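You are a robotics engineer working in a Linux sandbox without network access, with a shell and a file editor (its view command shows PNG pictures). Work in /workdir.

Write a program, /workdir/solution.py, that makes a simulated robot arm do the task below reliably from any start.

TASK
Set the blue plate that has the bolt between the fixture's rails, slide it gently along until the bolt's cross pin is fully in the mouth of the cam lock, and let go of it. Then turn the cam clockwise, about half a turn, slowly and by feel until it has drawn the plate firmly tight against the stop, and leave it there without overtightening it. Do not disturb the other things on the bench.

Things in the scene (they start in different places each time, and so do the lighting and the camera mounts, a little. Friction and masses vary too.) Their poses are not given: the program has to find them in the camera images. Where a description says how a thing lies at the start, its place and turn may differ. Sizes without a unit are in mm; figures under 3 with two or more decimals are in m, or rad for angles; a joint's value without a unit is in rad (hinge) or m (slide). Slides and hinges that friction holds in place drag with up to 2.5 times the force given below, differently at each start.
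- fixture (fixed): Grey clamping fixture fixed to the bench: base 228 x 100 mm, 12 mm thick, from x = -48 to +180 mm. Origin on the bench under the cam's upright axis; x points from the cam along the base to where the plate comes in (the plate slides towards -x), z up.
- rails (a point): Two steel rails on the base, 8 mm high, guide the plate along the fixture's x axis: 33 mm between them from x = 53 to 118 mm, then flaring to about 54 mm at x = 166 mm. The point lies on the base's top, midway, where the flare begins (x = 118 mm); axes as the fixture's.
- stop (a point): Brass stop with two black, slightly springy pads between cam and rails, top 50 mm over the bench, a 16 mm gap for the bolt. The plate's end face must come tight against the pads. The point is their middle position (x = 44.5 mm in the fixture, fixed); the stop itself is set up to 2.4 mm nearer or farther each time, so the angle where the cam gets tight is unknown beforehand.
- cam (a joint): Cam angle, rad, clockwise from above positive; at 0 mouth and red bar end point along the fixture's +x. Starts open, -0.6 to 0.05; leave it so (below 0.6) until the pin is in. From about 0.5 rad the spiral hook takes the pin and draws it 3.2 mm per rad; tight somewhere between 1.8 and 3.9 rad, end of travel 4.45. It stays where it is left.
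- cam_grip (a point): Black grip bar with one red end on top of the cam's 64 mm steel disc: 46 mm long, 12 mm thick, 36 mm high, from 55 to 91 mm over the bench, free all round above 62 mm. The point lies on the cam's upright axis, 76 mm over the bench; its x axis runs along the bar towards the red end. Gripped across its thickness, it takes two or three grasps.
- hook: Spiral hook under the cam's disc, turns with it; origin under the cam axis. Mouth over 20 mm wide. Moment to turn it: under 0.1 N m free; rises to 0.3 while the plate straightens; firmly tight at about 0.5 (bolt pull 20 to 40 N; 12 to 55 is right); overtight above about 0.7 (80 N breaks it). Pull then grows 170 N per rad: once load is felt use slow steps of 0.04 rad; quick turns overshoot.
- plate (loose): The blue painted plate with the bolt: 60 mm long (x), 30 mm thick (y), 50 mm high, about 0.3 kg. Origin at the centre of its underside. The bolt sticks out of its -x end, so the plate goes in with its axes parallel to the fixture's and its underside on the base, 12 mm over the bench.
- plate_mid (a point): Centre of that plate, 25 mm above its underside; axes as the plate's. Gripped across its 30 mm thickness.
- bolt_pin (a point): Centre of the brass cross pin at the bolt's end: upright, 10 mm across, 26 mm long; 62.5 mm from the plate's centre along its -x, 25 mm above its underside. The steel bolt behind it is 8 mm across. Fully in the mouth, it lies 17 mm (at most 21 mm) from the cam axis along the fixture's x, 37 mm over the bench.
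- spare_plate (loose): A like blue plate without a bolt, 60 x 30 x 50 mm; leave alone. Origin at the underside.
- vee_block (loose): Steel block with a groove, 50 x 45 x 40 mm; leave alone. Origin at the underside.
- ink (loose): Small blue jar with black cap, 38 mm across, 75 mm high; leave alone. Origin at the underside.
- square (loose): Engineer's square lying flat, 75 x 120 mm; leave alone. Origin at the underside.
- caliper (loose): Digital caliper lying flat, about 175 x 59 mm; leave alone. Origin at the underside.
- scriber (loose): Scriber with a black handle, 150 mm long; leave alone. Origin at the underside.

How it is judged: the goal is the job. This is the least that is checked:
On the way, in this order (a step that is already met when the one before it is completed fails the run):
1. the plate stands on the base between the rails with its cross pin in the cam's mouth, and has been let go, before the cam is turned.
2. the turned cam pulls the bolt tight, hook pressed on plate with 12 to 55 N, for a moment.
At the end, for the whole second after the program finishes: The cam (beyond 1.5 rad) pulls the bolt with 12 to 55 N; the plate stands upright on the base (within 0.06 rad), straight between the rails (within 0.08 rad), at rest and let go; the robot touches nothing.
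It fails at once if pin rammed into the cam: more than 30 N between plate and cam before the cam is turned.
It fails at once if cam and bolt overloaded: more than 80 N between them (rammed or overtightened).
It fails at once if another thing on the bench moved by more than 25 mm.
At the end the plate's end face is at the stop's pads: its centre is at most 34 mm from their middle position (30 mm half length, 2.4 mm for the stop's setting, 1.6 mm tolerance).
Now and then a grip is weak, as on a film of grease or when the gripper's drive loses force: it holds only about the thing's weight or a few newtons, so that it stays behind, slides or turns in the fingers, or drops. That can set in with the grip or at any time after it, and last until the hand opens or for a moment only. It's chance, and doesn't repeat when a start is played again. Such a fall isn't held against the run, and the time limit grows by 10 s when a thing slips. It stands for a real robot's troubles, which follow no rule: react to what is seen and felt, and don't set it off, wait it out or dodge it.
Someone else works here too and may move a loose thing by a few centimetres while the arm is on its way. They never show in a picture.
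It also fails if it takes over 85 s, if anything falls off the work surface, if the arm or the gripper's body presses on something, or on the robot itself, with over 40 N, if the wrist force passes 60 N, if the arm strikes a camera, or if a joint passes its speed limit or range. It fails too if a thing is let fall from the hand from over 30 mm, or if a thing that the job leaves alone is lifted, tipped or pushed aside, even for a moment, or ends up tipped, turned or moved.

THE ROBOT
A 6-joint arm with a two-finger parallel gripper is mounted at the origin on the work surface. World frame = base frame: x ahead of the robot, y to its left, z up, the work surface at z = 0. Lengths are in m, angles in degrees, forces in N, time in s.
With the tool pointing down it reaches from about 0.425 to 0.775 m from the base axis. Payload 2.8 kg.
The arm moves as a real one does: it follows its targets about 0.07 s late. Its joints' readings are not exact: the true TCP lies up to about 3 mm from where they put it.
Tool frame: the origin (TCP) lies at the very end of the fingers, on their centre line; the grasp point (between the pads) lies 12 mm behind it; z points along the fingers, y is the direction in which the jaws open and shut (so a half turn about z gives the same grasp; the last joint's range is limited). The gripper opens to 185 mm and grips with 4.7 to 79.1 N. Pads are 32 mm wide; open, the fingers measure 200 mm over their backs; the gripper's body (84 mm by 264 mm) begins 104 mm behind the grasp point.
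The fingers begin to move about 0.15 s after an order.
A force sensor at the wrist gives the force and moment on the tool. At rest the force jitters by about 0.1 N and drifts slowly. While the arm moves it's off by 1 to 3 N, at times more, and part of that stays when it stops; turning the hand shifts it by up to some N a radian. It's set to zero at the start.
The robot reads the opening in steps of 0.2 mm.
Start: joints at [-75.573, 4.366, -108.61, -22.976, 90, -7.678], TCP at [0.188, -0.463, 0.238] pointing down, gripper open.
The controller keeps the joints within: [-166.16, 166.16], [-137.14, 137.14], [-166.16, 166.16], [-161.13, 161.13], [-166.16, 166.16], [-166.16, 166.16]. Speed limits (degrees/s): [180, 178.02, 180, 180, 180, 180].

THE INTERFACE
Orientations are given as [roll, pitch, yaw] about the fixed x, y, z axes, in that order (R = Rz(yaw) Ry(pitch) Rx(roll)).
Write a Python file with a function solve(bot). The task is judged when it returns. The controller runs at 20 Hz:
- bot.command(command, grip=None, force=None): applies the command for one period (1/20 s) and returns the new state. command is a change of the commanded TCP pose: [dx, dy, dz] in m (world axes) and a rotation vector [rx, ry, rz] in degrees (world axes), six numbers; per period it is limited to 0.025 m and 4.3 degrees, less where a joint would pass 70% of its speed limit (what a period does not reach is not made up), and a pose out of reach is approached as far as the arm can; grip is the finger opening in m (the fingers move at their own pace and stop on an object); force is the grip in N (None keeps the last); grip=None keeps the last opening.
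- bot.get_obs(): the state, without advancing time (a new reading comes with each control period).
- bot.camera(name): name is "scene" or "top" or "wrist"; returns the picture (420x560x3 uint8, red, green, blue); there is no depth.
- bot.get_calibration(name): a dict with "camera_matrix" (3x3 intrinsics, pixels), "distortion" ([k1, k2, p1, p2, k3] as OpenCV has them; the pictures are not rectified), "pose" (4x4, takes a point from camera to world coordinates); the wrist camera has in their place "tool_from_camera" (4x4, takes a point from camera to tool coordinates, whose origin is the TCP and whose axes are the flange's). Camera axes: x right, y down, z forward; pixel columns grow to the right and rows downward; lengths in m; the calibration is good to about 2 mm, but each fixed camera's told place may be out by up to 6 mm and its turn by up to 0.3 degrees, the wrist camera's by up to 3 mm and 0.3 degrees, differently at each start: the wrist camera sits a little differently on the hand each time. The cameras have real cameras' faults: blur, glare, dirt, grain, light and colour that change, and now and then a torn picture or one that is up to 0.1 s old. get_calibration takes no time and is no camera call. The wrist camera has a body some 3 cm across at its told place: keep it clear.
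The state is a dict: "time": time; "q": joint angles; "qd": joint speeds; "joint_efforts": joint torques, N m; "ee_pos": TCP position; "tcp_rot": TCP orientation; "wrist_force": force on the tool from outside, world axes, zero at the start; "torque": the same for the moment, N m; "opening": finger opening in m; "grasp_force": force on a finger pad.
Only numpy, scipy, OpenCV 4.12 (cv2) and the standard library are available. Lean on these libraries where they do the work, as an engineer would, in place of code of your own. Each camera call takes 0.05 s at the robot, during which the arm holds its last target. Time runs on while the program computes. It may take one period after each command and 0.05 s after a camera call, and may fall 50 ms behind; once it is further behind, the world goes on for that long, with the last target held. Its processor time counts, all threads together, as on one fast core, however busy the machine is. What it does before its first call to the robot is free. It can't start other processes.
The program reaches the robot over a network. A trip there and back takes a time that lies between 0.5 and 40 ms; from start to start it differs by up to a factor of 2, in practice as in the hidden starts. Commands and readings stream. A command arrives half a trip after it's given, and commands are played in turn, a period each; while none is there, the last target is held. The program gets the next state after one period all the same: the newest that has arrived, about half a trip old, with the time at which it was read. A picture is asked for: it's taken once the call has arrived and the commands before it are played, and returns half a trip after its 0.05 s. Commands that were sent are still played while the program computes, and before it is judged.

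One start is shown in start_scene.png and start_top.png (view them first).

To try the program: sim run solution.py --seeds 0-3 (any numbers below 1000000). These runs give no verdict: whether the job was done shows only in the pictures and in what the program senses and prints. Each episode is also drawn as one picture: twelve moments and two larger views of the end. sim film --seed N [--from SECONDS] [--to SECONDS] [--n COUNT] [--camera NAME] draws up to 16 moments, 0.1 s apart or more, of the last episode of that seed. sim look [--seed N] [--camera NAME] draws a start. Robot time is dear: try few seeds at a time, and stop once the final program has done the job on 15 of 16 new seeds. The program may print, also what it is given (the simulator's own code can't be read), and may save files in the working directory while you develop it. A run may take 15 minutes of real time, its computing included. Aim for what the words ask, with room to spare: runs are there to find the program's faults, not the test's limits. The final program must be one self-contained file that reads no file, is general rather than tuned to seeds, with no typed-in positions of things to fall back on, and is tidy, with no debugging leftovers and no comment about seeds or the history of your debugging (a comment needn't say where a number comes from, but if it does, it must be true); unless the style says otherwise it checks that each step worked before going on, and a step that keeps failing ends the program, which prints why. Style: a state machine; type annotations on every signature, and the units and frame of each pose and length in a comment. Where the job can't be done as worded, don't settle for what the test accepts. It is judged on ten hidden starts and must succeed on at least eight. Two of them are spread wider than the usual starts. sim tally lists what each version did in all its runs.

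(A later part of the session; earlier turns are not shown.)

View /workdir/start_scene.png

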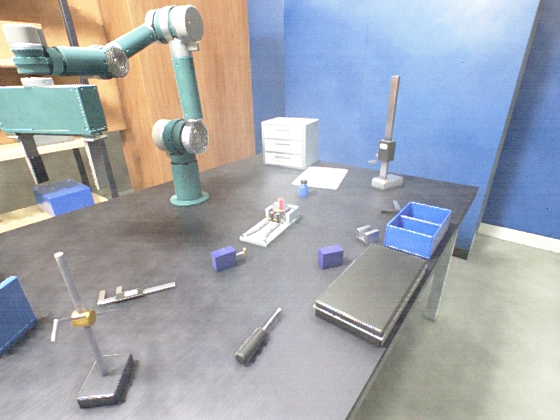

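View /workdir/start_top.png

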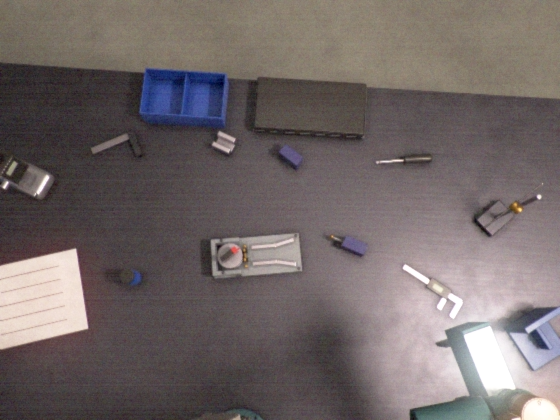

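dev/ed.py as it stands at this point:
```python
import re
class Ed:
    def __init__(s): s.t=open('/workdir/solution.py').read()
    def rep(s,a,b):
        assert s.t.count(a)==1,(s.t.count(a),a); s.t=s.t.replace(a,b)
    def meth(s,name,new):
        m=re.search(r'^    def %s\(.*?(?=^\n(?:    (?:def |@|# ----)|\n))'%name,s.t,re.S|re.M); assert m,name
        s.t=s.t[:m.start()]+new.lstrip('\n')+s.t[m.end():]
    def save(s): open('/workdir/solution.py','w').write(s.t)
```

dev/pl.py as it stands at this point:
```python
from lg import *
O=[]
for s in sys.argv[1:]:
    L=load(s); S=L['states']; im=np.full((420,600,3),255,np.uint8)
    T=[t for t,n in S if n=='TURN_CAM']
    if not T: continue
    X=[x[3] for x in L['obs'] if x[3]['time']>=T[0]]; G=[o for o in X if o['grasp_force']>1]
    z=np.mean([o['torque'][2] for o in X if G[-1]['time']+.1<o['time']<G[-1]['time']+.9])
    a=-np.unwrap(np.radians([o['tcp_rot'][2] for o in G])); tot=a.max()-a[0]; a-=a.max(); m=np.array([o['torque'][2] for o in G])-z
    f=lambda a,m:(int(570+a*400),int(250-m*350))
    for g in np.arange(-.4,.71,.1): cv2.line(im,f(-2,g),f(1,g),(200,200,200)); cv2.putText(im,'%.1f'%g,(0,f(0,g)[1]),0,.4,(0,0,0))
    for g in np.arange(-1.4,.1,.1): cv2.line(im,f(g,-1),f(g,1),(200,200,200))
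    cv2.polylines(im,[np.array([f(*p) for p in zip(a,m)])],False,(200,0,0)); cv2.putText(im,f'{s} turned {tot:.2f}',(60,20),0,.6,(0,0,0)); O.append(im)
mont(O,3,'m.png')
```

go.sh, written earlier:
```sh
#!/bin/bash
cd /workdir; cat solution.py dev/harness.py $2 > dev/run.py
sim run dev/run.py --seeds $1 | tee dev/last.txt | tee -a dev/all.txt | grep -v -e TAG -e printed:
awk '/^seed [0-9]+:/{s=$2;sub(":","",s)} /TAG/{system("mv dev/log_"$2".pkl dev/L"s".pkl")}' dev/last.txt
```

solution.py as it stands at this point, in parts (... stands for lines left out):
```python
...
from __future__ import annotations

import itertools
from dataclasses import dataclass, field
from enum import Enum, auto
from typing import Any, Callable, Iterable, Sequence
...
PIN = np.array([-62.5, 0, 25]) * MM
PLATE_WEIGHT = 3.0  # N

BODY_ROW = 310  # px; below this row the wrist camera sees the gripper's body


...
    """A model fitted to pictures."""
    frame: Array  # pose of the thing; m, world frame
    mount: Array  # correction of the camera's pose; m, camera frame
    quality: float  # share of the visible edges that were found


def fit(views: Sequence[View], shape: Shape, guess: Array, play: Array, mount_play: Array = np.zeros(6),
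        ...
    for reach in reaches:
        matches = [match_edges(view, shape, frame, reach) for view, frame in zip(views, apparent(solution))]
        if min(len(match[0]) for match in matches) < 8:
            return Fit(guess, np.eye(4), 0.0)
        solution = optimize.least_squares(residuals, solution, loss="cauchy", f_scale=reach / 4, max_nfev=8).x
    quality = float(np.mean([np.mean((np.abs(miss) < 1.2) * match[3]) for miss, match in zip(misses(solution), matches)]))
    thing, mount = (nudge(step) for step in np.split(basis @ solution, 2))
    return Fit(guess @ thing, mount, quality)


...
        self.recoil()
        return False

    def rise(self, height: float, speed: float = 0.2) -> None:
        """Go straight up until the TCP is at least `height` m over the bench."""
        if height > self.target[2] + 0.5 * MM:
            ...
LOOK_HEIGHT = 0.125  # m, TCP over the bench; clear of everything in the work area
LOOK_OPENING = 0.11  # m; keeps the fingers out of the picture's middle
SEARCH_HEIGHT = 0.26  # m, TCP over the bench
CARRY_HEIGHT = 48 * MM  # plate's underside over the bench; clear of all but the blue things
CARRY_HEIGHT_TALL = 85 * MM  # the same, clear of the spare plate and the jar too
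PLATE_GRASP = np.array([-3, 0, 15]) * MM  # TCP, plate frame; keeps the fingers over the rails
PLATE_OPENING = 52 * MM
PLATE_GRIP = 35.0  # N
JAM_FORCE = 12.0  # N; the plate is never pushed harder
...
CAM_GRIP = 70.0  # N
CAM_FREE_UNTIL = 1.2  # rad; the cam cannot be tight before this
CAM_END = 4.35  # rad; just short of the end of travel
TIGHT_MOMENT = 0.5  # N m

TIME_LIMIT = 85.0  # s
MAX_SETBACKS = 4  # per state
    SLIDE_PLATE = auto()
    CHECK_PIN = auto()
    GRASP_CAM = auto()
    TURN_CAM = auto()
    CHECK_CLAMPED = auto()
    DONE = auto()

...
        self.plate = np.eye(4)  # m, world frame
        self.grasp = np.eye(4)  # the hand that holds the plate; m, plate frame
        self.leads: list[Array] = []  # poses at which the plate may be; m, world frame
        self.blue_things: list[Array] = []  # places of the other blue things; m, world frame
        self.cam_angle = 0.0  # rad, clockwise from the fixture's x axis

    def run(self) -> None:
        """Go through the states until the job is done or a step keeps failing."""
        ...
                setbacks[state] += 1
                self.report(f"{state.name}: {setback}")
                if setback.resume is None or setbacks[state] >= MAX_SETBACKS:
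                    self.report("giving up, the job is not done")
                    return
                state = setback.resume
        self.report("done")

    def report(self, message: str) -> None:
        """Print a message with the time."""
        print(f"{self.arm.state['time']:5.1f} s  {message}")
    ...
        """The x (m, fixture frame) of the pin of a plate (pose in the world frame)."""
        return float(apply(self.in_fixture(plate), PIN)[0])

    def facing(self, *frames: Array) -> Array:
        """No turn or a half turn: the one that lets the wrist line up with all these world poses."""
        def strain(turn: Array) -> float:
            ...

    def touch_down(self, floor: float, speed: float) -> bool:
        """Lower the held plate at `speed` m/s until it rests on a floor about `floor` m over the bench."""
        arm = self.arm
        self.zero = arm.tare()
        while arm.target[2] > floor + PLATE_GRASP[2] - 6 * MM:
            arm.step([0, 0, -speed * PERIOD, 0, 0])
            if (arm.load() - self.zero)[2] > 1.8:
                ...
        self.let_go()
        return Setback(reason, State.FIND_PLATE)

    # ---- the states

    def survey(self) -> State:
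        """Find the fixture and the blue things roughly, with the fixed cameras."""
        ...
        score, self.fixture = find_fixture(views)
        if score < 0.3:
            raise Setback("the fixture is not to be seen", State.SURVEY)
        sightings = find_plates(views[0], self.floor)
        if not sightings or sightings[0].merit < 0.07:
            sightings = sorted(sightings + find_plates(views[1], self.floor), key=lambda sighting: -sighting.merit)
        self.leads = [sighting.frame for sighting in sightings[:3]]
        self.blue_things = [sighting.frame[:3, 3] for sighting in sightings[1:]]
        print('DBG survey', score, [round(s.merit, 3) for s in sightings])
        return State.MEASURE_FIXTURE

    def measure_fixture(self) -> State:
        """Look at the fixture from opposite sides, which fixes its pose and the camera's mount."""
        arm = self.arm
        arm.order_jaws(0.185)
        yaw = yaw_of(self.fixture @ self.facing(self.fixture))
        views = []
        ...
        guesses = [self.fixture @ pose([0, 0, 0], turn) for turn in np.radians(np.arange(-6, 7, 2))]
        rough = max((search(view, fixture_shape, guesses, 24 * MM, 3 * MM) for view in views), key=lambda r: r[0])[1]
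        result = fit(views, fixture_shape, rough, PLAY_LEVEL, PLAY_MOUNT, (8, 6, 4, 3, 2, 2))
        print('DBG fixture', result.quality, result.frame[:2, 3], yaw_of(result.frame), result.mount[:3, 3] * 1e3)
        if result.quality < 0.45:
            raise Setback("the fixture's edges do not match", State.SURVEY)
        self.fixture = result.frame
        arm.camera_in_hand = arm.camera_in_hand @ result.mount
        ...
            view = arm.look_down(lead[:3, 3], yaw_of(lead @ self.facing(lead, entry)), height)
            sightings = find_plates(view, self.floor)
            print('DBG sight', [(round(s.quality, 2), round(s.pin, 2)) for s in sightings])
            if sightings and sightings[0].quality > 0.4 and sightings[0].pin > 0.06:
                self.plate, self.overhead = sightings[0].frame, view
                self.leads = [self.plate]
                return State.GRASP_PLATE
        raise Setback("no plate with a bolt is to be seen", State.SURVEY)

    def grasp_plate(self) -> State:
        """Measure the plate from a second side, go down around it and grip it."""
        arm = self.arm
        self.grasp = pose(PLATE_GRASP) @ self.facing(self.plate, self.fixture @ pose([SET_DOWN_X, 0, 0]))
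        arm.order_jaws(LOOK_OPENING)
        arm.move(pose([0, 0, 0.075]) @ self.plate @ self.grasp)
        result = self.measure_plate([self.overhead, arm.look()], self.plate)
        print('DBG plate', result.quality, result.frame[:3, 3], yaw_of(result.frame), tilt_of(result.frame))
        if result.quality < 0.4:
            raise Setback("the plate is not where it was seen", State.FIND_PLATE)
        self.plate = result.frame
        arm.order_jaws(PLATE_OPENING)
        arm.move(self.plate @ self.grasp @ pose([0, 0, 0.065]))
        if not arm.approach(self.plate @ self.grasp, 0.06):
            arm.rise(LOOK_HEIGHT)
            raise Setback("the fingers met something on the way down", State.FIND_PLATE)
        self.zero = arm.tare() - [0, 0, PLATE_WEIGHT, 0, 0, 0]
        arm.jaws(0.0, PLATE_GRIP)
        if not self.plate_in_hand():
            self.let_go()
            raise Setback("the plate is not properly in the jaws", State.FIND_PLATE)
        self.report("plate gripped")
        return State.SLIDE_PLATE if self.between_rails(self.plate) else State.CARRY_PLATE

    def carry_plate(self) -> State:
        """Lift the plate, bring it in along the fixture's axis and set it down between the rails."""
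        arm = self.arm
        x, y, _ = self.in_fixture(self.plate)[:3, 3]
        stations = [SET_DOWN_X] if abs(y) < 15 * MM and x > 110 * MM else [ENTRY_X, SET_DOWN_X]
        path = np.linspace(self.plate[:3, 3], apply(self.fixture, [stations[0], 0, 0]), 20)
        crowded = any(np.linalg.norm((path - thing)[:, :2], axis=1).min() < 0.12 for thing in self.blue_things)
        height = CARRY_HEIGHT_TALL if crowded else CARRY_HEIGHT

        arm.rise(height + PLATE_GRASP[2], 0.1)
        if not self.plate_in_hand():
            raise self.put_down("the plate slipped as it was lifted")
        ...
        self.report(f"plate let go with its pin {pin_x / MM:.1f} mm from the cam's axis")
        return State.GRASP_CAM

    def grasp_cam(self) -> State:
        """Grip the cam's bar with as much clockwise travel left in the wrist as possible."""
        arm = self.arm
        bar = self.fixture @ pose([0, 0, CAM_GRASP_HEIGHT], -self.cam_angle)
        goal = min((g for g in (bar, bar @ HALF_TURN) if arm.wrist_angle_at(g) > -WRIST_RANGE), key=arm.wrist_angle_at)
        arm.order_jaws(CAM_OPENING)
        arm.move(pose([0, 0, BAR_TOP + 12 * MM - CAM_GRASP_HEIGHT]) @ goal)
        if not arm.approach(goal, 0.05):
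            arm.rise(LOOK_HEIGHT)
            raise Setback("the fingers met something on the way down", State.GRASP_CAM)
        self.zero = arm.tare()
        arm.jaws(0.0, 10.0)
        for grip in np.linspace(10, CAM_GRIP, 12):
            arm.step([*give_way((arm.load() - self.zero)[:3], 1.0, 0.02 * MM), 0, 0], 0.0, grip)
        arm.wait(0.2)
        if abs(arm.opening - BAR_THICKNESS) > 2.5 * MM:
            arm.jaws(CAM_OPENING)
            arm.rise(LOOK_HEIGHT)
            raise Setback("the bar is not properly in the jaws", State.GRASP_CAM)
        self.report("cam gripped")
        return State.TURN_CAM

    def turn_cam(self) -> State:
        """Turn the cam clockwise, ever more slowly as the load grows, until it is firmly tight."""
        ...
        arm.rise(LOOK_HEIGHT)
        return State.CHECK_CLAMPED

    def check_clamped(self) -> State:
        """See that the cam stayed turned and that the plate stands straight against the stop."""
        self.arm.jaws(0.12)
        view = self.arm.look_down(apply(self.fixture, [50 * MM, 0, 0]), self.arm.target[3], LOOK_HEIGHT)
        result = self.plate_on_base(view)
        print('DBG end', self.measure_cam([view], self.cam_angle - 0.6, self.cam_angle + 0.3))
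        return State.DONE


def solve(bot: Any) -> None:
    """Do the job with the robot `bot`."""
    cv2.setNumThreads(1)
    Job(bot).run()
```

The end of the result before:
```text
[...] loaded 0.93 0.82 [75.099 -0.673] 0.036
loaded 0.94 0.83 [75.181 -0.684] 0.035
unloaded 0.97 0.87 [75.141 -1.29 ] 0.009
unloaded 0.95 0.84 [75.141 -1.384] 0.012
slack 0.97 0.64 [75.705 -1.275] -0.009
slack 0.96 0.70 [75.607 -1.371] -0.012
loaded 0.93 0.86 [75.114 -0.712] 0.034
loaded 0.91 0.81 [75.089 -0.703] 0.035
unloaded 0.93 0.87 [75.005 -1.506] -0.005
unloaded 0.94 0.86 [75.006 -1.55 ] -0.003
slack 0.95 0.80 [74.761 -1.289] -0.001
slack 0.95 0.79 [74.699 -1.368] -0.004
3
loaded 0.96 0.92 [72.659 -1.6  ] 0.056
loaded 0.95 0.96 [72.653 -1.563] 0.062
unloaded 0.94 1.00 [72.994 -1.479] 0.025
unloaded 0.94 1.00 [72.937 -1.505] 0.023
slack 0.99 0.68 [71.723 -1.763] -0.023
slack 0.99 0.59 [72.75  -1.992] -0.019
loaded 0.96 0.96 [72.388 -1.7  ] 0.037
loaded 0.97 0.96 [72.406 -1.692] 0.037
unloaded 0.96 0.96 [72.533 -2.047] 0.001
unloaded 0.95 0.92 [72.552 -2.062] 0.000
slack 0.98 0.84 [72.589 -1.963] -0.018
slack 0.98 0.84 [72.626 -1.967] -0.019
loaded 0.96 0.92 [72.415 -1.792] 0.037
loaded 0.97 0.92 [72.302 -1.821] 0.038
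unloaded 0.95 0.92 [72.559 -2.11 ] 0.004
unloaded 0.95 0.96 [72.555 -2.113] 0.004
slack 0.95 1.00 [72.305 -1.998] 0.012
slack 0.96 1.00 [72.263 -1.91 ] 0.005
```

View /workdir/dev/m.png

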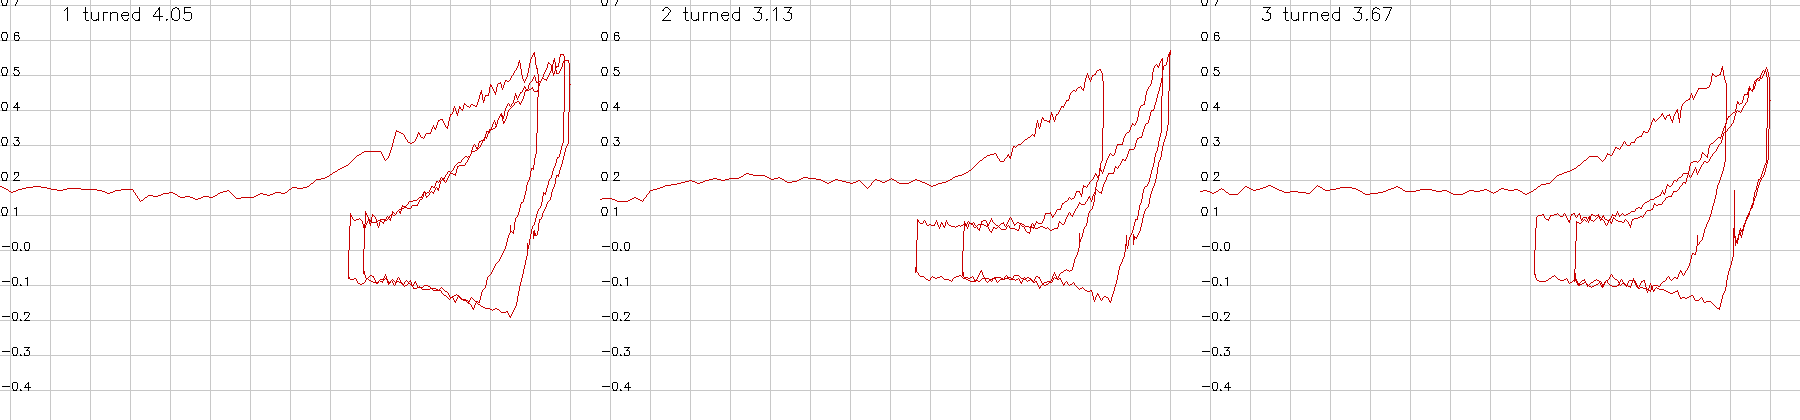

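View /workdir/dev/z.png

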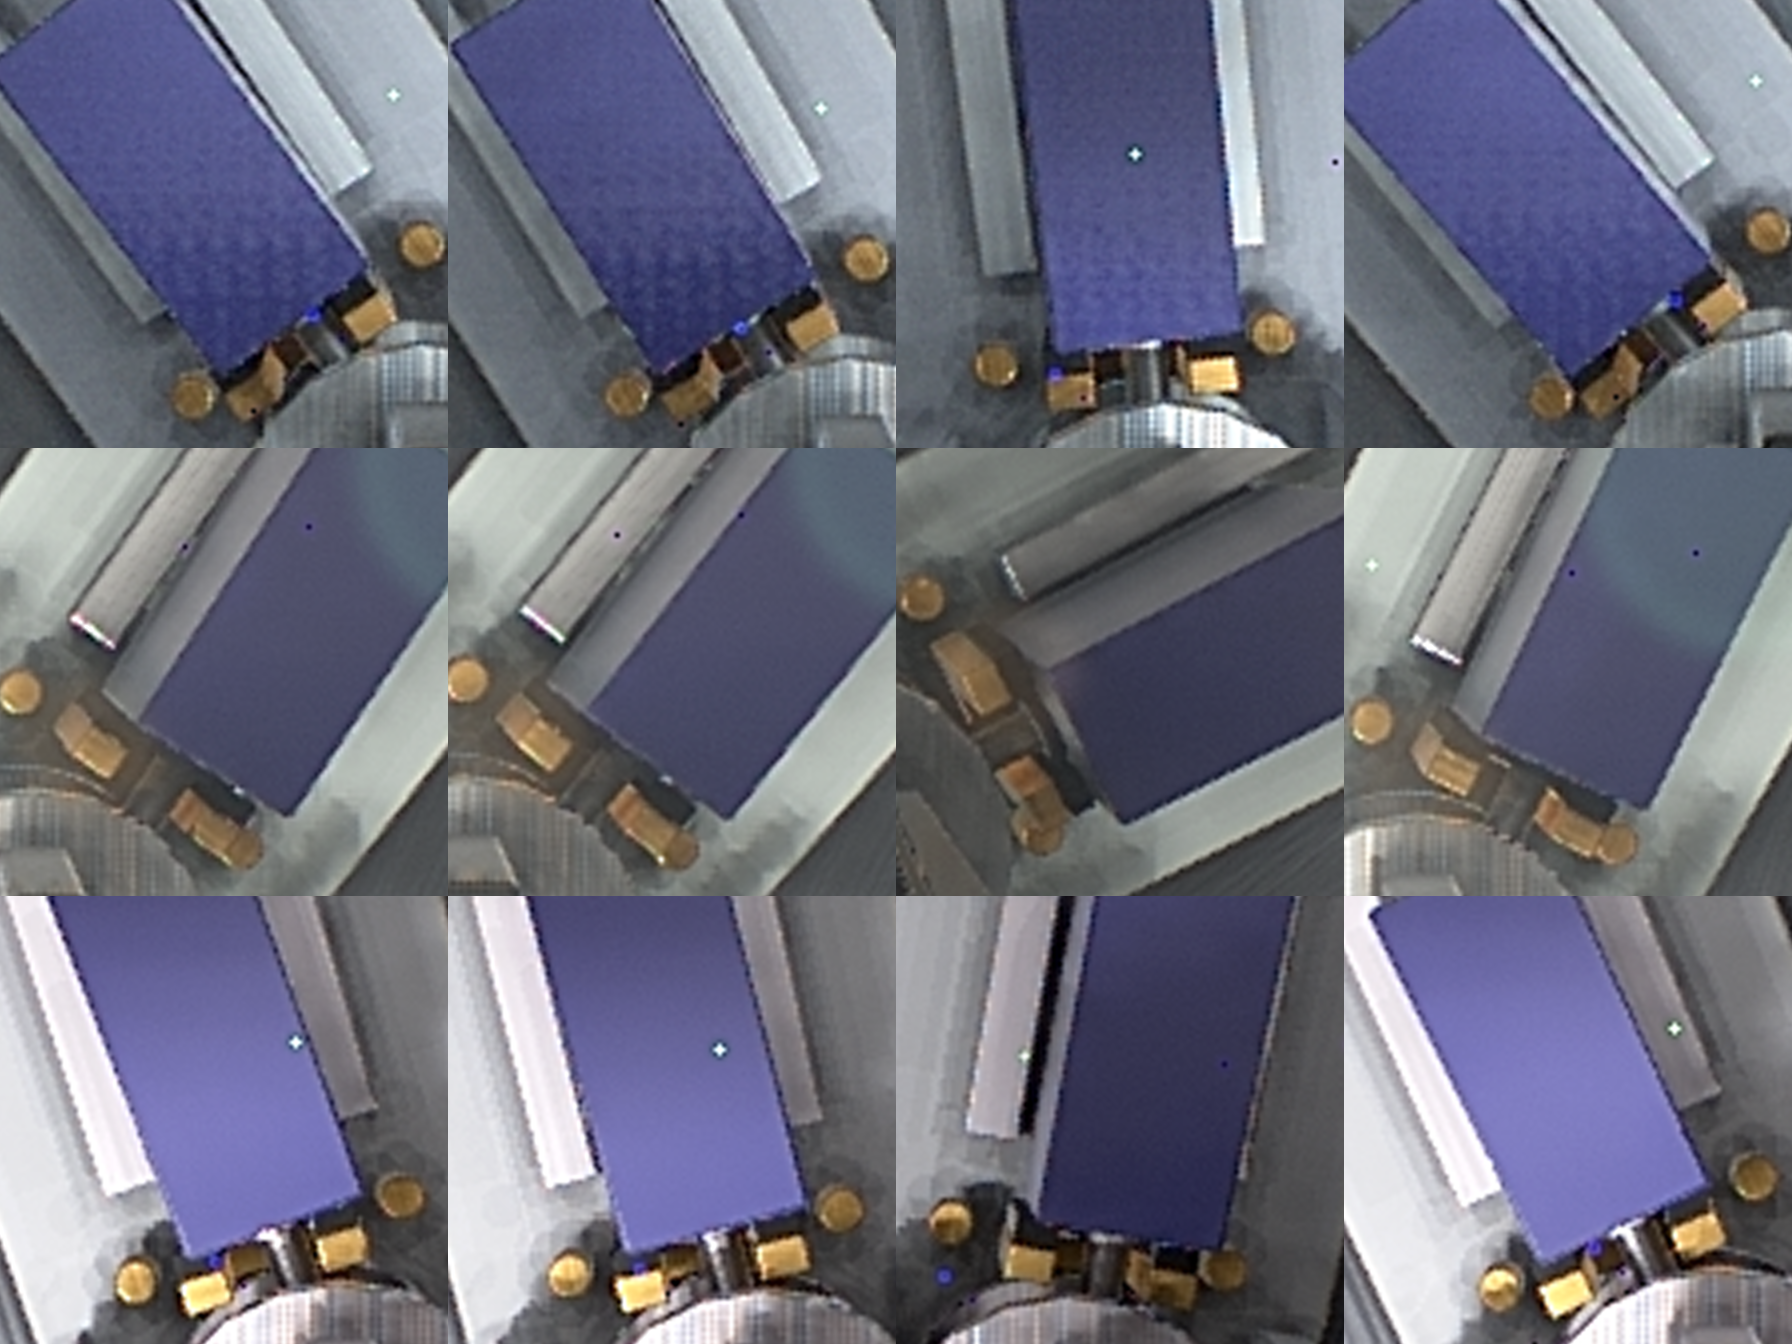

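```bash
cd /workdir/dev; python3 - <<'E'
from ed import *
e=Ed()
e.rep('''    quality: float  # share of the visible edges that were found
''','''    shares: list[float]  # for each picture, the share of the visible edges that were found

    @property
    def quality(self) -> float:
        """The share of edges found in the worst picture."""
        return min(self.shares)
''')
e.rep("return Fit(guess, np.eye(4), 0.0)","return Fit(guess, np.eye(4), [0.0])")
e.rep("quality = float(np.mean([np.mean((np.abs(miss) < 1.2) * match[3]) for miss, match in zip(misses(solution), matches)]))","shares = [float(np.mean((np.abs(miss) < 1.2) * match[3])) for miss, match in zip(misses(solution), matches)]")
e.rep("Fit(guess @ thing, mount, quality)","Fit(guess @ thing, mount, shares)")
e.rep("""        if result.quality < 0.45:
            raise Setback("the fixture's""","""        if np.mean(result.shares) < 0.45:
            raise Setback("the fixture's""")
e.rep("'DBG fixture', result.quality","'DBG fixture', np.array(result.shares)")
e.rep("    TURN_CAM = auto()\n","    DRAW_PLATE = auto()\n    TIGHTEN_CAM = auto()\n")
e.rep('''TIGHT_MOMENT = 0.5  # N m
''','''CAM_LEAST = 1.5  # rad; a cam that is stiff before this has not drawn the plate in
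SNUG_MOMENT = 0.47  # N m, over the sensor's zero
TIGHT_RISE = (0.54, 0.37)  # N m over the free cam's drag, for a quick and for a slow rise
TIGHT_SPAN = (0.16, 0.40)  # rad turned under load in these two cases
EASE_ANGLE = 0.45  # rad back from snug, where the bolt is slack
SPRING_BACK = 0.13  # rad; a loaded cam turns back by less than this when it is let go
CLAMPED_X = 78.5 * MM  # farthest place of the plate's centre at the stop, fixture frame
''')
e.rep("PLATE_OPENING = 52","PLATE_OPENING = 47")
e.rep('''CARRY_HEIGHT = 48 * MM  # plate's underside over the bench; clear of all but the blue things
CARRY_HEIGHT_TALL = 85 * MM  # the same, clear of the spare plate and the jar too
''','''VEE_BLOCK_HEIGHT = 40 * MM  # the tallest loose thing that is not blue
JAR_HEIGHT = 75 * MM
CARRY_CLEARANCE = 9 * MM  # between the carried plate and what may stand under its path
''')
e.rep('''        self.blue_things: list[Array] = []  # places of the other blue things; m, world frame
        self.cam_angle = 0.0  # rad, clockwise from the fixture's x axis
''','''        self.blue_things: list[Sighting] = []  # as the top camera saw them
        self.plate_views: list[View] = []  # wrist pictures of the plate where it now stands
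        self.zero = np.zeros(6)  # load read without any contact; N and N m, world axes
        self.cam_angle = 0.0  # rad, clockwise from the fixture's x axis
        self.snug_angle: float | None = None  # rad, where the cam last became stiff
''')
e.rep('''        sightings = find_plates(views[0], self.floor)
''','''        sightings = find_plates(views[0], self.floor)
        self.blue_things = [sighting for sighting in sightings if sighting.quality > 0.35]
''')
e.rep('''        self.blue_things = [sighting.frame[:3, 3] for sighting in sightings[1:]]
''','')
e.rep("self.plate, self.overhead = sightings[0].frame, view","self.plate, self.plate_views = sightings[0].frame, [view]")
e.rep('''        arm = self.arm
        entry = self.fixture''','''        arm = self.arm
        arm.order_jaws(max(arm.opening, LOOK_OPENING))
        entry = self.fixture''')
e.meth('grasp_plate','''
    def grasp_plate(self) -> State:
        """Measure the plate from a second side, go down around it and grip it."""
        arm = self.arm
        self.grasp = pose(PLATE_GRASP) @ self.facing(self.plate, self.fixture @ pose([SET_DOWN_X, 0, 0]))
        hover = self.grasp @ pose([0, 0, 48 * MM])  # m, plate frame
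        arm.order_jaws(LOOK_OPENING)
        arm.move(self.plate @ hover)
        result = self.measure_plate([*self.plate_views, arm.look()], self.plate)
        print('DBG plate', np.array(result.shares), result.frame[:3, 3], yaw_of(result.frame), tilt_of(result.frame))
        if result.quality < 0.4:
            arm.rise(LOOK_HEIGHT)
            raise Setback("the plate is not where it was seen", State.FIND_PLATE)
        self.plate = result.frame
        lean = float(np.arcsin(self.plate[2, 1]))  # rad sideways; the closing jaws take it out
        righted = self.plate @ pose(PLATE_MID, roll=-lean) @ pose(-PLATE_MID)
        arm.order_jaws(PLATE_OPENING + PLATE_SIZE[2] * abs(lean))
        arm.move(righted @ hover)
        if not arm.approach(righted @ self.grasp, 0.045):
            arm.rise(LOOK_HEIGHT)
            raise Setback("the fingers met something on the way down", State.FIND_PLATE)
        self.zero = arm.tare() - [0, 0, PLATE_WEIGHT, 0, 0, 0]
        arm.jaws(0.0, PLATE_GRIP)
        if abs(arm.opening - PLATE_SIZE[1]) > 3 * MM:
            self.let_go()
            raise Setback("the plate is not properly in the jaws", State.FIND_PLATE)
        self.report("plate gripped")
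        pin_at_stop = self.floor(self.plate[:3, 3]) > 0 and self.pin_x(self.plate) < 50 * MM
        return State.SLIDE_PLATE if pin_at_stop or self.between_rails(self.plate) else State.CARRY_PLATE
''')
e.rep('''        path = np.linspace(self.plate[:3, 3], apply(self.fixture, [stations[0], 0, 0]), 20)
        crowded = any(np.linalg.norm((path - thing)[:, :2], axis=1).min() < 0.12 for thing in self.blue_things)
        height = CARRY_HEIGHT_TALL if crowded else CARRY_HEIGHT

''','''        height = self.carry_height(apply(self.fixture, [stations[0], 0, 0]))
''')
e.rep('''    def facing(''','''    def carry_height(self, goal: Array) -> float:
        """Height (m over the bench) at which the plate clears everything on its way to `goal` (m, world)."""
        path = np.linspace(self.plate[:2, 3], goal[:2], 20)
        tallest = VEE_BLOCK_HEIGHT
        for thing in self.blue_things:
            distances = np.linalg.norm(path - thing.frame[:2, 3], axis=1)
            itself = distances[0] < 60 * MM and thing.pin > PIN_SEEN
            if distances.min() < 0.12 and not itself:
                tallest = max(tallest, PLATE_SIZE[2] if thing.quality > 0.65 else JAR_HEIGHT)
        return tallest + CARRY_CLEARANCE

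    def facing(''')
e.rep("sightings[0].pin > 0.06","sightings[0].pin > PIN_SEEN")
e.rep("BODY_ROW = 310","PIN_SEEN = 0.07  # least colour contrast of a brass pin\nBODY_ROW = 310")
e.rep("speed: float = 0.2) -> None","speed: float = 0.14) -> None")
e.meth('grasp_cam','''
    def grasp_cam(self) -> State:
        """Grip the cam's bar; from above, with as much clockwise travel left in the wrist as possible."""
        arm = self.arm
        if arm.target[2] > BAR_TOP:
            bar = self.fixture @ pose([0, 0, CAM_GRASP_HEIGHT], -self.cam_angle)
            lowest = -WRIST_RANGE + (EASE_ANGLE if self.cam_angle > CAM_FREE_UNTIL else 0.0)
            goal = min((g for g in (bar, bar @ HALF_TURN) if arm.wrist_angle_at(g) > lowest), key=arm.wrist_angle_at)
            arm.order_jaws(CAM_OPENING)
            arm.move(pose([0, 0, BAR_TOP + 12 * MM - CAM_GRASP_HEIGHT]) @ goal)
            if not arm.approach(goal, 0.04):
                arm.rise(LOOK_HEIGHT)
                raise Setback("the fingers met something on the way down", State.GRASP_CAM)
        self.zero = arm.tare()
        arm.jaws(0.0, 10.0)
        for force in np.linspace(10.0, CAM_GRIP, 10):
            arm.step([*self.follow_axis(), 0, 0], 0.0, force)
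        arm.wait(0.2)
        self.check_cam_grip()
        self.report("cam gripped")
        return State.DRAW_PLATE if self.snug_angle is None else State.TIGHTEN_CAM
''')
e.meth('turn_cam','''
    def draw_plate(self) -> State:
        """Turn the cam clockwise, more slowly as the load grows, until the plate is snug at the stop."""
        while self.moment() < SNUG_MOMENT:
            free = self.cam_angle < CAM_FREE_UNTIL
            self.turn(float(np.interp(self.moment(), (0.24, 0.36), (0.7 if free else 0.4, 0.12))))
        self.snug_angle = self.cam_angle
        self.report(f"snug at {self.cam_angle:.2f} rad")
        return State.TIGHTEN_CAM

    def tighten_cam(self) -> State:
        """Ease the cam so that the plate settles, then turn it firmly tight and let go of it.

        The hook drags the plate in askew, and a plate clamped like that loses its pull when the cam
        is let go. With the bolt slack it straightens, and the cam's own drag can be felt. A slow rise
        of the moment means little friction at the hook, so that less moment gives the same pull.
        """
        while self.cam_angle > self.snug_angle - EASE_ANGLE:
            self.turn(-0.3)
        for _ in range(9):
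            self.turn(0.1)
        drag = min(self.moment(5), 0.18)  # N m
        onset, rise = self.cam_angle, 0.0
        while rise < np.interp(self.cam_angle - onset, TIGHT_SPAN, TIGHT_RISE):
            self.turn(float(np.interp(rise, (0.08, 0.35), (0.2, 0.07))))
            rise = self.moment() - drag
            if rise < 0.08:
                onset = self.cam_angle
        self.report(f"tight at {self.cam_angle:.2f} rad with {self.moment():.2f} N m")
        print('DBG drag %.3f span %.3f' % (drag, self.cam_angle - onset))
        gained, self.snug_angle = self.cam_angle - self.snug_angle, self.cam_angle
        if self.cam_angle < CAM_LEAST or (gained > 0.25 and self.arm.state["time"] < TIME_LIMIT - 17):
            raise Setback("the plate had not settled yet", State.TIGHTEN_CAM)
        while self.moment() > drag + 0.03 and self.cam_angle > self.snug_angle - SPRING_BACK:
            self.turn(-0.1, watch=False)
        self.arm.jaws(CAM_OPENING)
        self.arm.rise(LOOK_HEIGHT)
        return State.CHECK_CLAMPED
''')
e.meth('check_clamped','''
    def check_clamped(self) -> State:
        """See that the cam stayed turned and that the plate stands straight against the stop."""
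        self.arm.order_jaws(LOOK_OPENING)
        view = self.arm.look_down(apply(self.fixture, [55 * MM, 0, 0]), self.arm.target[3], LOOK_HEIGHT)
        result = self.plate_on_base(view)
        angle = self.measure_cam([view], self.cam_angle - 0.8, self.cam_angle + 0.3)
        if result.quality < 0.4 or angle is None:
            raise Setback("the clamped plate and the cam cannot be made out", State.CHECK_CLAMPED)
        if not self.between_rails(result.frame) or self.in_fixture(result.frame)[0, 3] > CLAMPED_X:
            raise Setback("the plate is not seen straight against the stop", State.CHECK_CLAMPED)
        if angle < self.cam_angle - SPRING_BACK:
            self.cam_angle = angle
            raise Setback("the cam has turned back", State.GRASP_CAM)
        self.report(f"plate clamped, cam left at {angle:.2f} rad")
        return State.DONE
''')
e.rep('''    # ---- the states
''','''    # ---- handling the cam

    def moment(self, periods: int = 3) -> float:
        """The moment (N m) with which the cam resists a clockwise turn."""
        return float((self.arm.load(periods) - self.zero)[5])

    def follow_axis(self) -> Array:
        """The shift (m per period, world axes) that keeps the hand from straining against the cam's axle."""
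        lead = self.arm.target[:3] - self.arm.hand[:3, 3]
        return give_way((self.arm.load(2) - self.zero)[:3], 3.0, 0.02 * MM) - 0.1 * lead

    def check_cam_grip(self) -> None:
        """Let go of a bar that is held weakly or askew, and turn back so that gripping cannot tighten it."""
        arm = self.arm
        spread = arm.opening - BAR_THICKNESS
        if abs(spread) > 1.2 * MM or arm.state["grasp_force"] < CAM_GRIP / 2:
            back = SPRING_BACK if self.cam_angle > 0.3 else 0.0
            arm.jaws(CAM_OPENING)
            arm.glide(np.array([0, 0, 0, back, 0]), FAST)
            self.cam_angle -= back
            raise Setback("the grip on the bar is weak", State.GRASP_CAM)

    def turn(self, speed: float, watch: bool = True) -> None:
        """Turn the gripped cam for one period at `speed` rad/s clockwise, watching grip and travel."""
        arm = self.arm
        arm.step([*self.follow_axis(), -speed * PERIOD, 0])
        self.cam_angle += speed * PERIOD
        if not watch:
            return
        self.check_cam_grip()
        if self.cam_angle > CAM_END:
            raise Setback("the cam is at the end of its travel and not tight", None)
        if arm.wrist_angle * np.sign(speed) > WRIST_RANGE + 0.03:
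            arm.jaws(CAM_OPENING)
            arm.rise(BAR_TOP + 14 * MM)
            self.cam_angle -= SPRING_BACK / 2
            raise Setback("the wrist is at the end of its range", State.GRASP_CAM)

    # ---- the states
''')
e.rep('''                    self.report("giving up, the job is not done")
''','''                    self.report("giving up")
                    self.withdraw()
''')
e.rep('''    def report(''','''    def withdraw(self) -> None:
        """Let go of the cam, if it is held, and lift the hand clear."""
        self.arm.jaws(max(self.arm.opening, CAM_OPENING))
        self.arm.rise(LOOK_HEIGHT)

    def report(''')
e.rep("dataclass, field","dataclass")
e.save()
E
sed -i "s/TURN_CAM/DRAW_PLATE/" pl.py; ./go.sh 5-12 | grep -v drawn;  python3 pl.py 5 6 7 8 9 10 11 12
```

View /workdir/dev/m.png

```text
seed 5: ran (50.4 s, 1.19 s of it while the program computed)
  peaks (forces smoothed over 0.04 s; joint_speed as a share of its limit): {'wrist_N': 20.48, 'joint_speed': 0.47}
    DBG survey 0.8005583584308624 [0.198, 0.04, 0.033, 0.029, 0.021, 0.009, 0.008, 0.003, 0.003, 0.002]
    DBG fixture [0.9952 0.9833 0.9753] [0.519  0.0297] -1.7052941877980292 [-1.0124  1.1902 -0.0896]
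      7.8 s  fixture measured, cam open at -0.57 rad
    DBG sight [(1.0, 0.38), (1.0, 0.03)]
    DBG plate [0.9615 0.8788] [ 0.6113 -0.2595  0.    ] -1.1120025041825 0.0
     14.3 s  plate gripped
    DBG inhand 0.8392868041992188 [-1.3229 -0.1193 -0.0001] 0.0029786806210441797 2.1299526723994774e-17 34.967583417892456
    DBG inhand 0.7986095547676086 [-0.8144  0.423  -0.0052] 0.02034151924967583 -2.238817558144471e-17 34.96766209602356
     20.8 s  plate set down between the rails
    DBG slide -0.00020565525383141325 6.815647064552504 3.114125471115117 6.312197519824011
    DBG onbase 0.9615384340286255 [ 0.0783 -0.0012  0.012 ] 0.004231450460011531
    DBG cam -0.5794665882667811
     28.0 s  plate let go with its pin 15.8 mm from the cam's axis
     34.5 s  cam gripped
     39.7 s  snug at 1.97 rad
     45.5 s  tight at 2.15 rad with 0.56 N m
    DBG drag 0.036 span 0.207
    DBG onbase 0.9615384340286255 [ 0.0764 -0.0006  0.012 ] 0.004523327399402201
     48.8 s  plate clamped, cam left at 2.03 rad
     48.8 s  done
seed 6: ran (59.84 s, 2.08 s of it while the program computed)
  peaks (forces smoothed over 0.04 s; joint_speed as a share of its limit): {'wrist_N': 22.42, 'joint_speed': 0.46}
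    DBG survey 0.7614549100399017 [0.163, 0.06, 0.025, 0.019, 0.017, 0.015, 0.014, 0.011, 0.01, 0.009]
    DBG fixture [0.9952 0.9952 0.995 ] [0.4933 0.185 ] -1.6497940521157743 [-1.152  -1.3935  2.3443]
      8.4 s  fixture measured, cam open at -0.18 rad
    DBG sight [(1.0, 0.28), (0.78, 0.03), (0.26, 0.03), (0.19, 0.02)]
    DBG plate [1.     0.8049] [ 0.5452 -0.1112  0.    ] -1.201242445679181 0.0
     15.1 s  plate gripped
    DBG inhand 0.6724187731742859 [-0.7387  0.3657 -0.0025] 0.014176086625050828 6.851075241354701e-18 34.94919955730438
    DBG inhand 0.5748322010040283 [-0.8097  0.1151 -0.0027] 0.014619492322890958 -8.282596448462571e-18 34.94902968406677
     21.3 s  plate set down between the rails
    DBG slide 0.00028739337563012113 6.243306571420713 -1.8998637223741304 3.9664715402025674
    DBG onbase 1.0 [0.079  0.0003 0.012 ] -0.0049124061543572555
    DBG cam -0.17899260414764123
     28.4 s  plate let go with its pin 16.5 mm from the cam's axis
     34.5 s  cam gripped
     43.1 s  snug at 3.28 rad
     49.9 s  tight at 3.54 rad with 0.60 N m
    DBG drag 0.164 span 0.320
     49.9 s  TIGHTEN_CAM: the plate had not settled yet
     55.2 s  tight at 3.58 rad with 0.64 N m
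    DBG drag 0.162 span 0.260
    DBG onbase 1.0 [ 0.0722 -0.0014  0.012 ] 0.011473350044108972
     58.3 s  plate clamped, cam left at 3.46 rad
     58.3 s  done
seed 7: ran (51.23 s, 1.38 s of it while the program computed)
  peaks (forces smoothed over 0.04 s; joint_speed as a share of its limit): {'wrist_N': 19.94, 'joint_speed': 0.46}
    DBG survey 0.7557867765426636 [0.182, 0.031, 0.03, 0.017, 0.005, 0.005, 0.004, 0.003, 0.002, 0.002]
    DBG fixture [0.9998 0.9999 0.9936] [0.5747 0.1538] -1.7387917603245293 [ 0.195  -0.9028  1.3464]
      7.8 s  fixture measured, cam open at -0.07 rad
    DBG sight [(0.96, 0.34), (0.22, 0.02), (0.13, 0.03)]
    DBG plate [0.9615 0.7837] [ 0.5281 -0.1994  0.    ] -1.7727035734417598 1.4901161193847656e-08
     14.5 s  plate gripped
    DBG inhand 0.8848960995674133 [-0.9765  0.0971 -0.0024] 0.013909566687683308 -3.888594443612768e-18 34.946351051330566
    DBG inhand 0.9259207248687744 [-0.8014  0.1367 -0.0006] 0.006853288672224049 2.055526428445779e-17 34.947736859321594
     20.6 s  plate set down between the rails
    DBG slide 0.00047939457900247895 5.718438062699847 -2.0191009012712766 4.331179203797222
    DBG onbase 0.9230769276618958 [0.0791 0.     0.012 ] 0.01199039152659141
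    DBG cam -0.0649776456474504
     27.8 s  plate let go with its pin 16.6 mm from the cam's axis
     33.8 s  cam gripped
     41.0 s  snug at 2.93 rad
     46.7 s  tight at 3.07 rad with 0.53 N m
    DBG drag 0.064 span 0.264
    DBG onbase 0.9230769276618958 [ 0.0737 -0.0013  0.012 ] 0.005279822475110421
     49.7 s  plate clamped, cam left at 2.96 rad
     49.7 s  done
seed 8: ran (54.11 s, 1.57 s of it while the program computed)
  peaks (forces smoothed over 0.04 s; joint_speed as a share of its limit): {'wrist_N': 20.77, 'joint_speed': 0.47}; upsets: ['plate was moved 16 mm at 10.1 s']
    DBG survey 0.7637262642383575 [0.153, 0.035, 0.022, 0.013, 0.012, 0.009, 0.007, 0.005, 0.004, 0.003]
    DBG fixture [1.     0.9758 0.9934] [0.4896 0.1453] -1.4044324062518672 [ 0.1611 -1.5391  1.1601]
      8.4 s  fixture measured, cam open at -0.55 rad
    DBG sight [(1.0, 0.38), (0.28, 0.01)]
    DBG plate [0.9615 0.7814] [ 0.4705 -0.2456  0.    ] -1.7125882111836797 1.4901161193847656e-08
     15.2 s  plate gripped
    DBG inhand 0.8394047617912292 [-0.019   0.5753 -0.004 ] 0.017955857261354322 -7.108309394059104e-18 34.94857907295227
    DBG inhand 0.7336814999580383 [ 0.1432  0.746  -0.0021] 0.012838581511768692 4.593830880260421e-17 34.94999349117279
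     22.1 s  plate set down between the rails
    DBG slide -0.000184605476588523 6.870599850497212 -1.968677171552833 4.929820954216641
    DBG onbase 1.0 [0.0786 0.0006 0.012 ] -0.004831108103617618
    DBG cam -0.5596863377481256
     29.4 s  plate let go with its pin 16.1 mm from the cam's axis
     35.8 s  cam gripped
     43.8 s  snug at 2.97 rad
     49.5 s  tight at 3.08 rad with 0.49 N m
    DBG drag 0.034 span 0.287
    DBG onbase 1.0 [ 0.0731 -0.0012  0.012 ] 0.003156187034839542
     52.5 s  plate clamped, cam left at 2.99 rad
     52.5 s  done
seed 9: stopped at 85.00 s: out of time (85.0 s, 9.72 s of it while the program computed)
  peaks (forces smoothed over 0.04 s; joint_speed as a share of its limit): {'wrist_N': 12.52, 'joint_speed': 0.52}; upsets: ['plate was moved 22 mm at 60.0 s']
    DBG survey 0.48315849900245667 [0.165, 0.035, 0.032, 0.029, 0.026, 0.021, 0.013, 0.009, 0.007, 0.007]
    DBG fixture [0.2462 0.2759 0.266 ] [0.5813 0.0756] 2.1938606521135413 [-1.1416 -0.6304  1.3164]
     11.8 s  MEASURE_FIXTURE: the fixture's edges do not match
    DBG survey 0.5155151337385178 [0.189, 0.027, 0.027, 0.026, 0.015, 0.011, 0.008, 0.006, 0.005, 0.005]
    DBG fixture [0.3679 0.3073 0.3629] [0.772  0.1807] 1.5352660452381541 [-0.3785 -0.1436  1.5266]
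     27.9 s  MEASURE_FIXTURE: the fixture's edges do not match
    DBG survey 0.49668653309345245 [0.199, 0.034, 0.024, 0.015, 0.013, 0.013, 0.011, 0.008, 0.007, 0.006]
    DBG fixture [0.4164 0.2624 0.3652] [0.77   0.1818] 1.5418654017512592 [-1.5382 -0.2175  4.4617]
     44.9 s  MEASURE_FIXTURE: the fixture's edges do not match
    DBG survey 0.6818355321884155 [0.177, 0.031, 0.027, 0.024, 0.021, 0.011, 0.01, 0.008, 0.007, 0.004]
    DBG fixture [0.9823 0.9794 0.9274] [0.5146 0.1382] -1.4093674584385423 [-1.0326 -1.0067  0.8485]
     58.4 s  fixture measured, cam open at -0.59 rad
    DBG sight [(0.8, 0.17), (0.85, 0.0), (0.25, 0.0)]
    DBG plate [0.7034 0.8807] [ 0.6032 -0.2238  0.    ] -1.23059480160703 0.0
     65.3 s  plate gripped
    DBG inhand 0.75797039270401 [-0.5018  0.0148 -0.0011] 0.009167507408579197 -2.923364432516468e-17 34.98252511024475
    DBG inhand 0.5585376024246216 [-0.4462 -0.2648 -0.0032] 0.015999566013066117 -1.8000261909549644e-17 34.98208165168762
     71.9 s  plate set down between the rails
    DBG slide -0.0010812294251272003 8.57199590909582 0.29548745875555876 8.765189048431427
    DBG onbase 0.9230769276618958 [0.0783 0.0002 0.012 ] -0.006455322748012202
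    DBG cam -0.5913078550365753
     79.5 s  plate let go with its pin 15.8 mm from the cam's axis
seed 10: ran (50.97 s, 1.52 s of it while the program computed)
  peaks (forces smoothed over 0.04 s; joint_speed as a share of its limit): {'wrist_N': 22.96, 'joint_speed': 0.46}
    DBG survey 0.8053540289402008 [0.164, 0.013, 0.012, 0.012, 0.009, 0.009, 0.008, 0.007, 0.006, 0.003]
    DBG fixture [0.9998 0.9985 0.9938] [0.5673 0.1428] -1.783837180904484 [ 1.2068 -1.9496 -1.6995]
      7.9 s  fixture measured, cam open at -0.34 rad
    DBG sight [(0.92, 0.44), (1.0, 0.04)]
    DBG plate [0.9615 0.8478] [ 0.5489 -0.2663  0.    ] -1.3475911380974301 0.0
     14.7 s  plate gripped
    DBG inhand 0.8459045886993408 [-0.2867  0.2338 -0.0021] 0.013028330874845109 1.6283251324802133e-17 34.99262988567352
    DBG inhand 0.7893759608268738 [ 0.6371 -0.5129 -0.0023] 0.013524284421366124 1.3994466898527755e-17 34.99320030212402
     21.6 s  plate set down between the rails
    DBG slide -0.0003498934066795967 6.483161751348385 -1.8916857849843656 4.2581554033234355
    DBG onbase 1.0 [0.079  0.0003 0.012 ] 0.007763766147542985
    DBG cam -0.34477399214905663
     28.8 s  plate let go with its pin 16.5 mm from the cam's axis
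     35.1 s  cam gripped
     40.1 s  snug at 1.94 rad
     46.5 s  tight at 2.18 rad with 0.62 N m
    DBG drag 0.131 span 0.247
    DBG onbase 0.9615384340286255 [ 0.0762 -0.0009  0.012 ] 0.01616214865620866
     49.4 s  plate clamped, cam left at 2.10 rad
     49.4 s  done
seed 11: ran (54.78 s, 2.71 s of it while the program computed)
  peaks (forces smoothed over 0.04 s; joint_speed as a share of its limit): {'wrist_N': 19.44, 'joint_speed': 0.47}
    DBG survey 0.5864582061767578 [0.116, 0.014, 0.012, 0.006, 0.003, 0.002, 0.002]
    DBG fixture [0.9903 0.9921 0.9912] [0.5056 0.174 ] -1.8590385327075758 [-1.5633 -2.8337 -0.7623]
      9.1 s  fixture measured, cam open at 0.01 rad
    DBG sight [(1.0, 0.38), (0.85, 0.01)]
    DBG plate [1.    0.733] [ 0.6033 -0.1892  0.    ] -1.7414531293125275 1.4901161193847656e-08
     16.0 s  plate gripped
    DBG inhand 0.8255806565284729 [-1.1884  0.719  -0.0017] 0.011663224874399804 3.412899143986831e-17 34.97693181037903
    DBG inhand 0.8517647981643677 [-1.3948  0.5553 -0.0056] 0.021249498198722835 3.5025977065299433e-17 34.97666358947754
     24.6 s  plate set down between the rails
    DBG slide 0.00029382871389636855 7.485721115162615 -2.857545275471497 6.639871916632073
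    DBG onbase 1.0 [0.0788 0.0004 0.012 ] 0.011232044732594246
    DBG cam 0.022911765242204007
     31.6 s  plate let go with its pin 16.3 mm from the cam's axis
     37.7 s  cam gripped
     43.9 s  snug at 2.64 rad
     50.0 s  tight at 2.84 rad with 0.54 N m
    DBG drag 0.068 span 0.267
    DBG onbase 1.0 [ 0.0744 -0.0013  0.012 ] 0.0031643716765512174
     53.2 s  plate clamped, cam left at 2.75 rad
     53.2 s  done
seed 12: ran (50.48 s, 1.47 s of it while the program computed)
  peaks (forces smoothed over 0.04 s; joint_speed as a share of its limit): {'wrist_N': 22.8, 'joint_speed': 0.46}
    DBG survey 0.7197463810443878 [0.186, 0.035, 0.022, 0.018, 0.015, 0.01, 0.006, 0.004, 0.004, 0.002]
    DBG fixture [1.     0.9952 0.9947] [0.5782 0.1634] -1.7693014629175645 [-0.1047 -0.4892  2.1321]
      8.2 s  fixture measured, cam open at -0.02 rad
    DBG sight [(1.0, 0.43), (0.42, 0.07), (0.67, 0.0), (0.38, 0.0)]
    DBG plate [1.     0.8792] [ 0.5641 -0.1775  0.    ] -1.5601194828485476 0.0
     14.6 s  plate gripped
    DBG inhand 0.9645028114318848 [ 0.1654 -0.1131 -0.0133] 0.03262005344627531 -9.579680337324418e-20 34.96035575866699
    DBG inhand 0.9343493580818176 [-0.3745 -0.1002 -0.0018] 0.012053646645059587 2.1436113662653654e-17 34.961140751838684
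     21.0 s  plate set down between the rails
    DBG slide -0.0007551283388930463 5.834321738161004 -2.035041680237284 4.016205969418127
    DBG onbase 0.8846153616905212 [ 0.0791 -0.0003  0.012 ] -0.004445120454527846
    DBG cam -0.006620094892115291
     28.4 s  plate let go with its pin 16.6 mm from the cam's axis
     34.3 s  cam gripped
     39.3 s  snug at 2.14 rad
     45.9 s  tight at 2.38 rad with 0.59 N m
    DBG drag 0.119 span 0.259
    DBG onbase 1.0 [ 0.0756 -0.0012  0.012 ] 0.025454168330685797
     48.9 s  plate clamped, cam left at 2.30 rad
     48.9 s  done
8 run
Traceback (most recent call last):
  File "/workdir/dev/pl.py", line 4, in <module>
    L=load(s); S=L['states']; im=np.full((420,600,3),255,np.uint8)
  File "/workdir/dev/lg.py", line 6, in load
    L=pickle.load(open(f'L{s}.pkl','rb')); V=[]
                  ~~~~^^^^^^^^^^^^^^^^^^
FileNotFoundError: [Errno 2] No such file or directory: 'L9.pkl'
```

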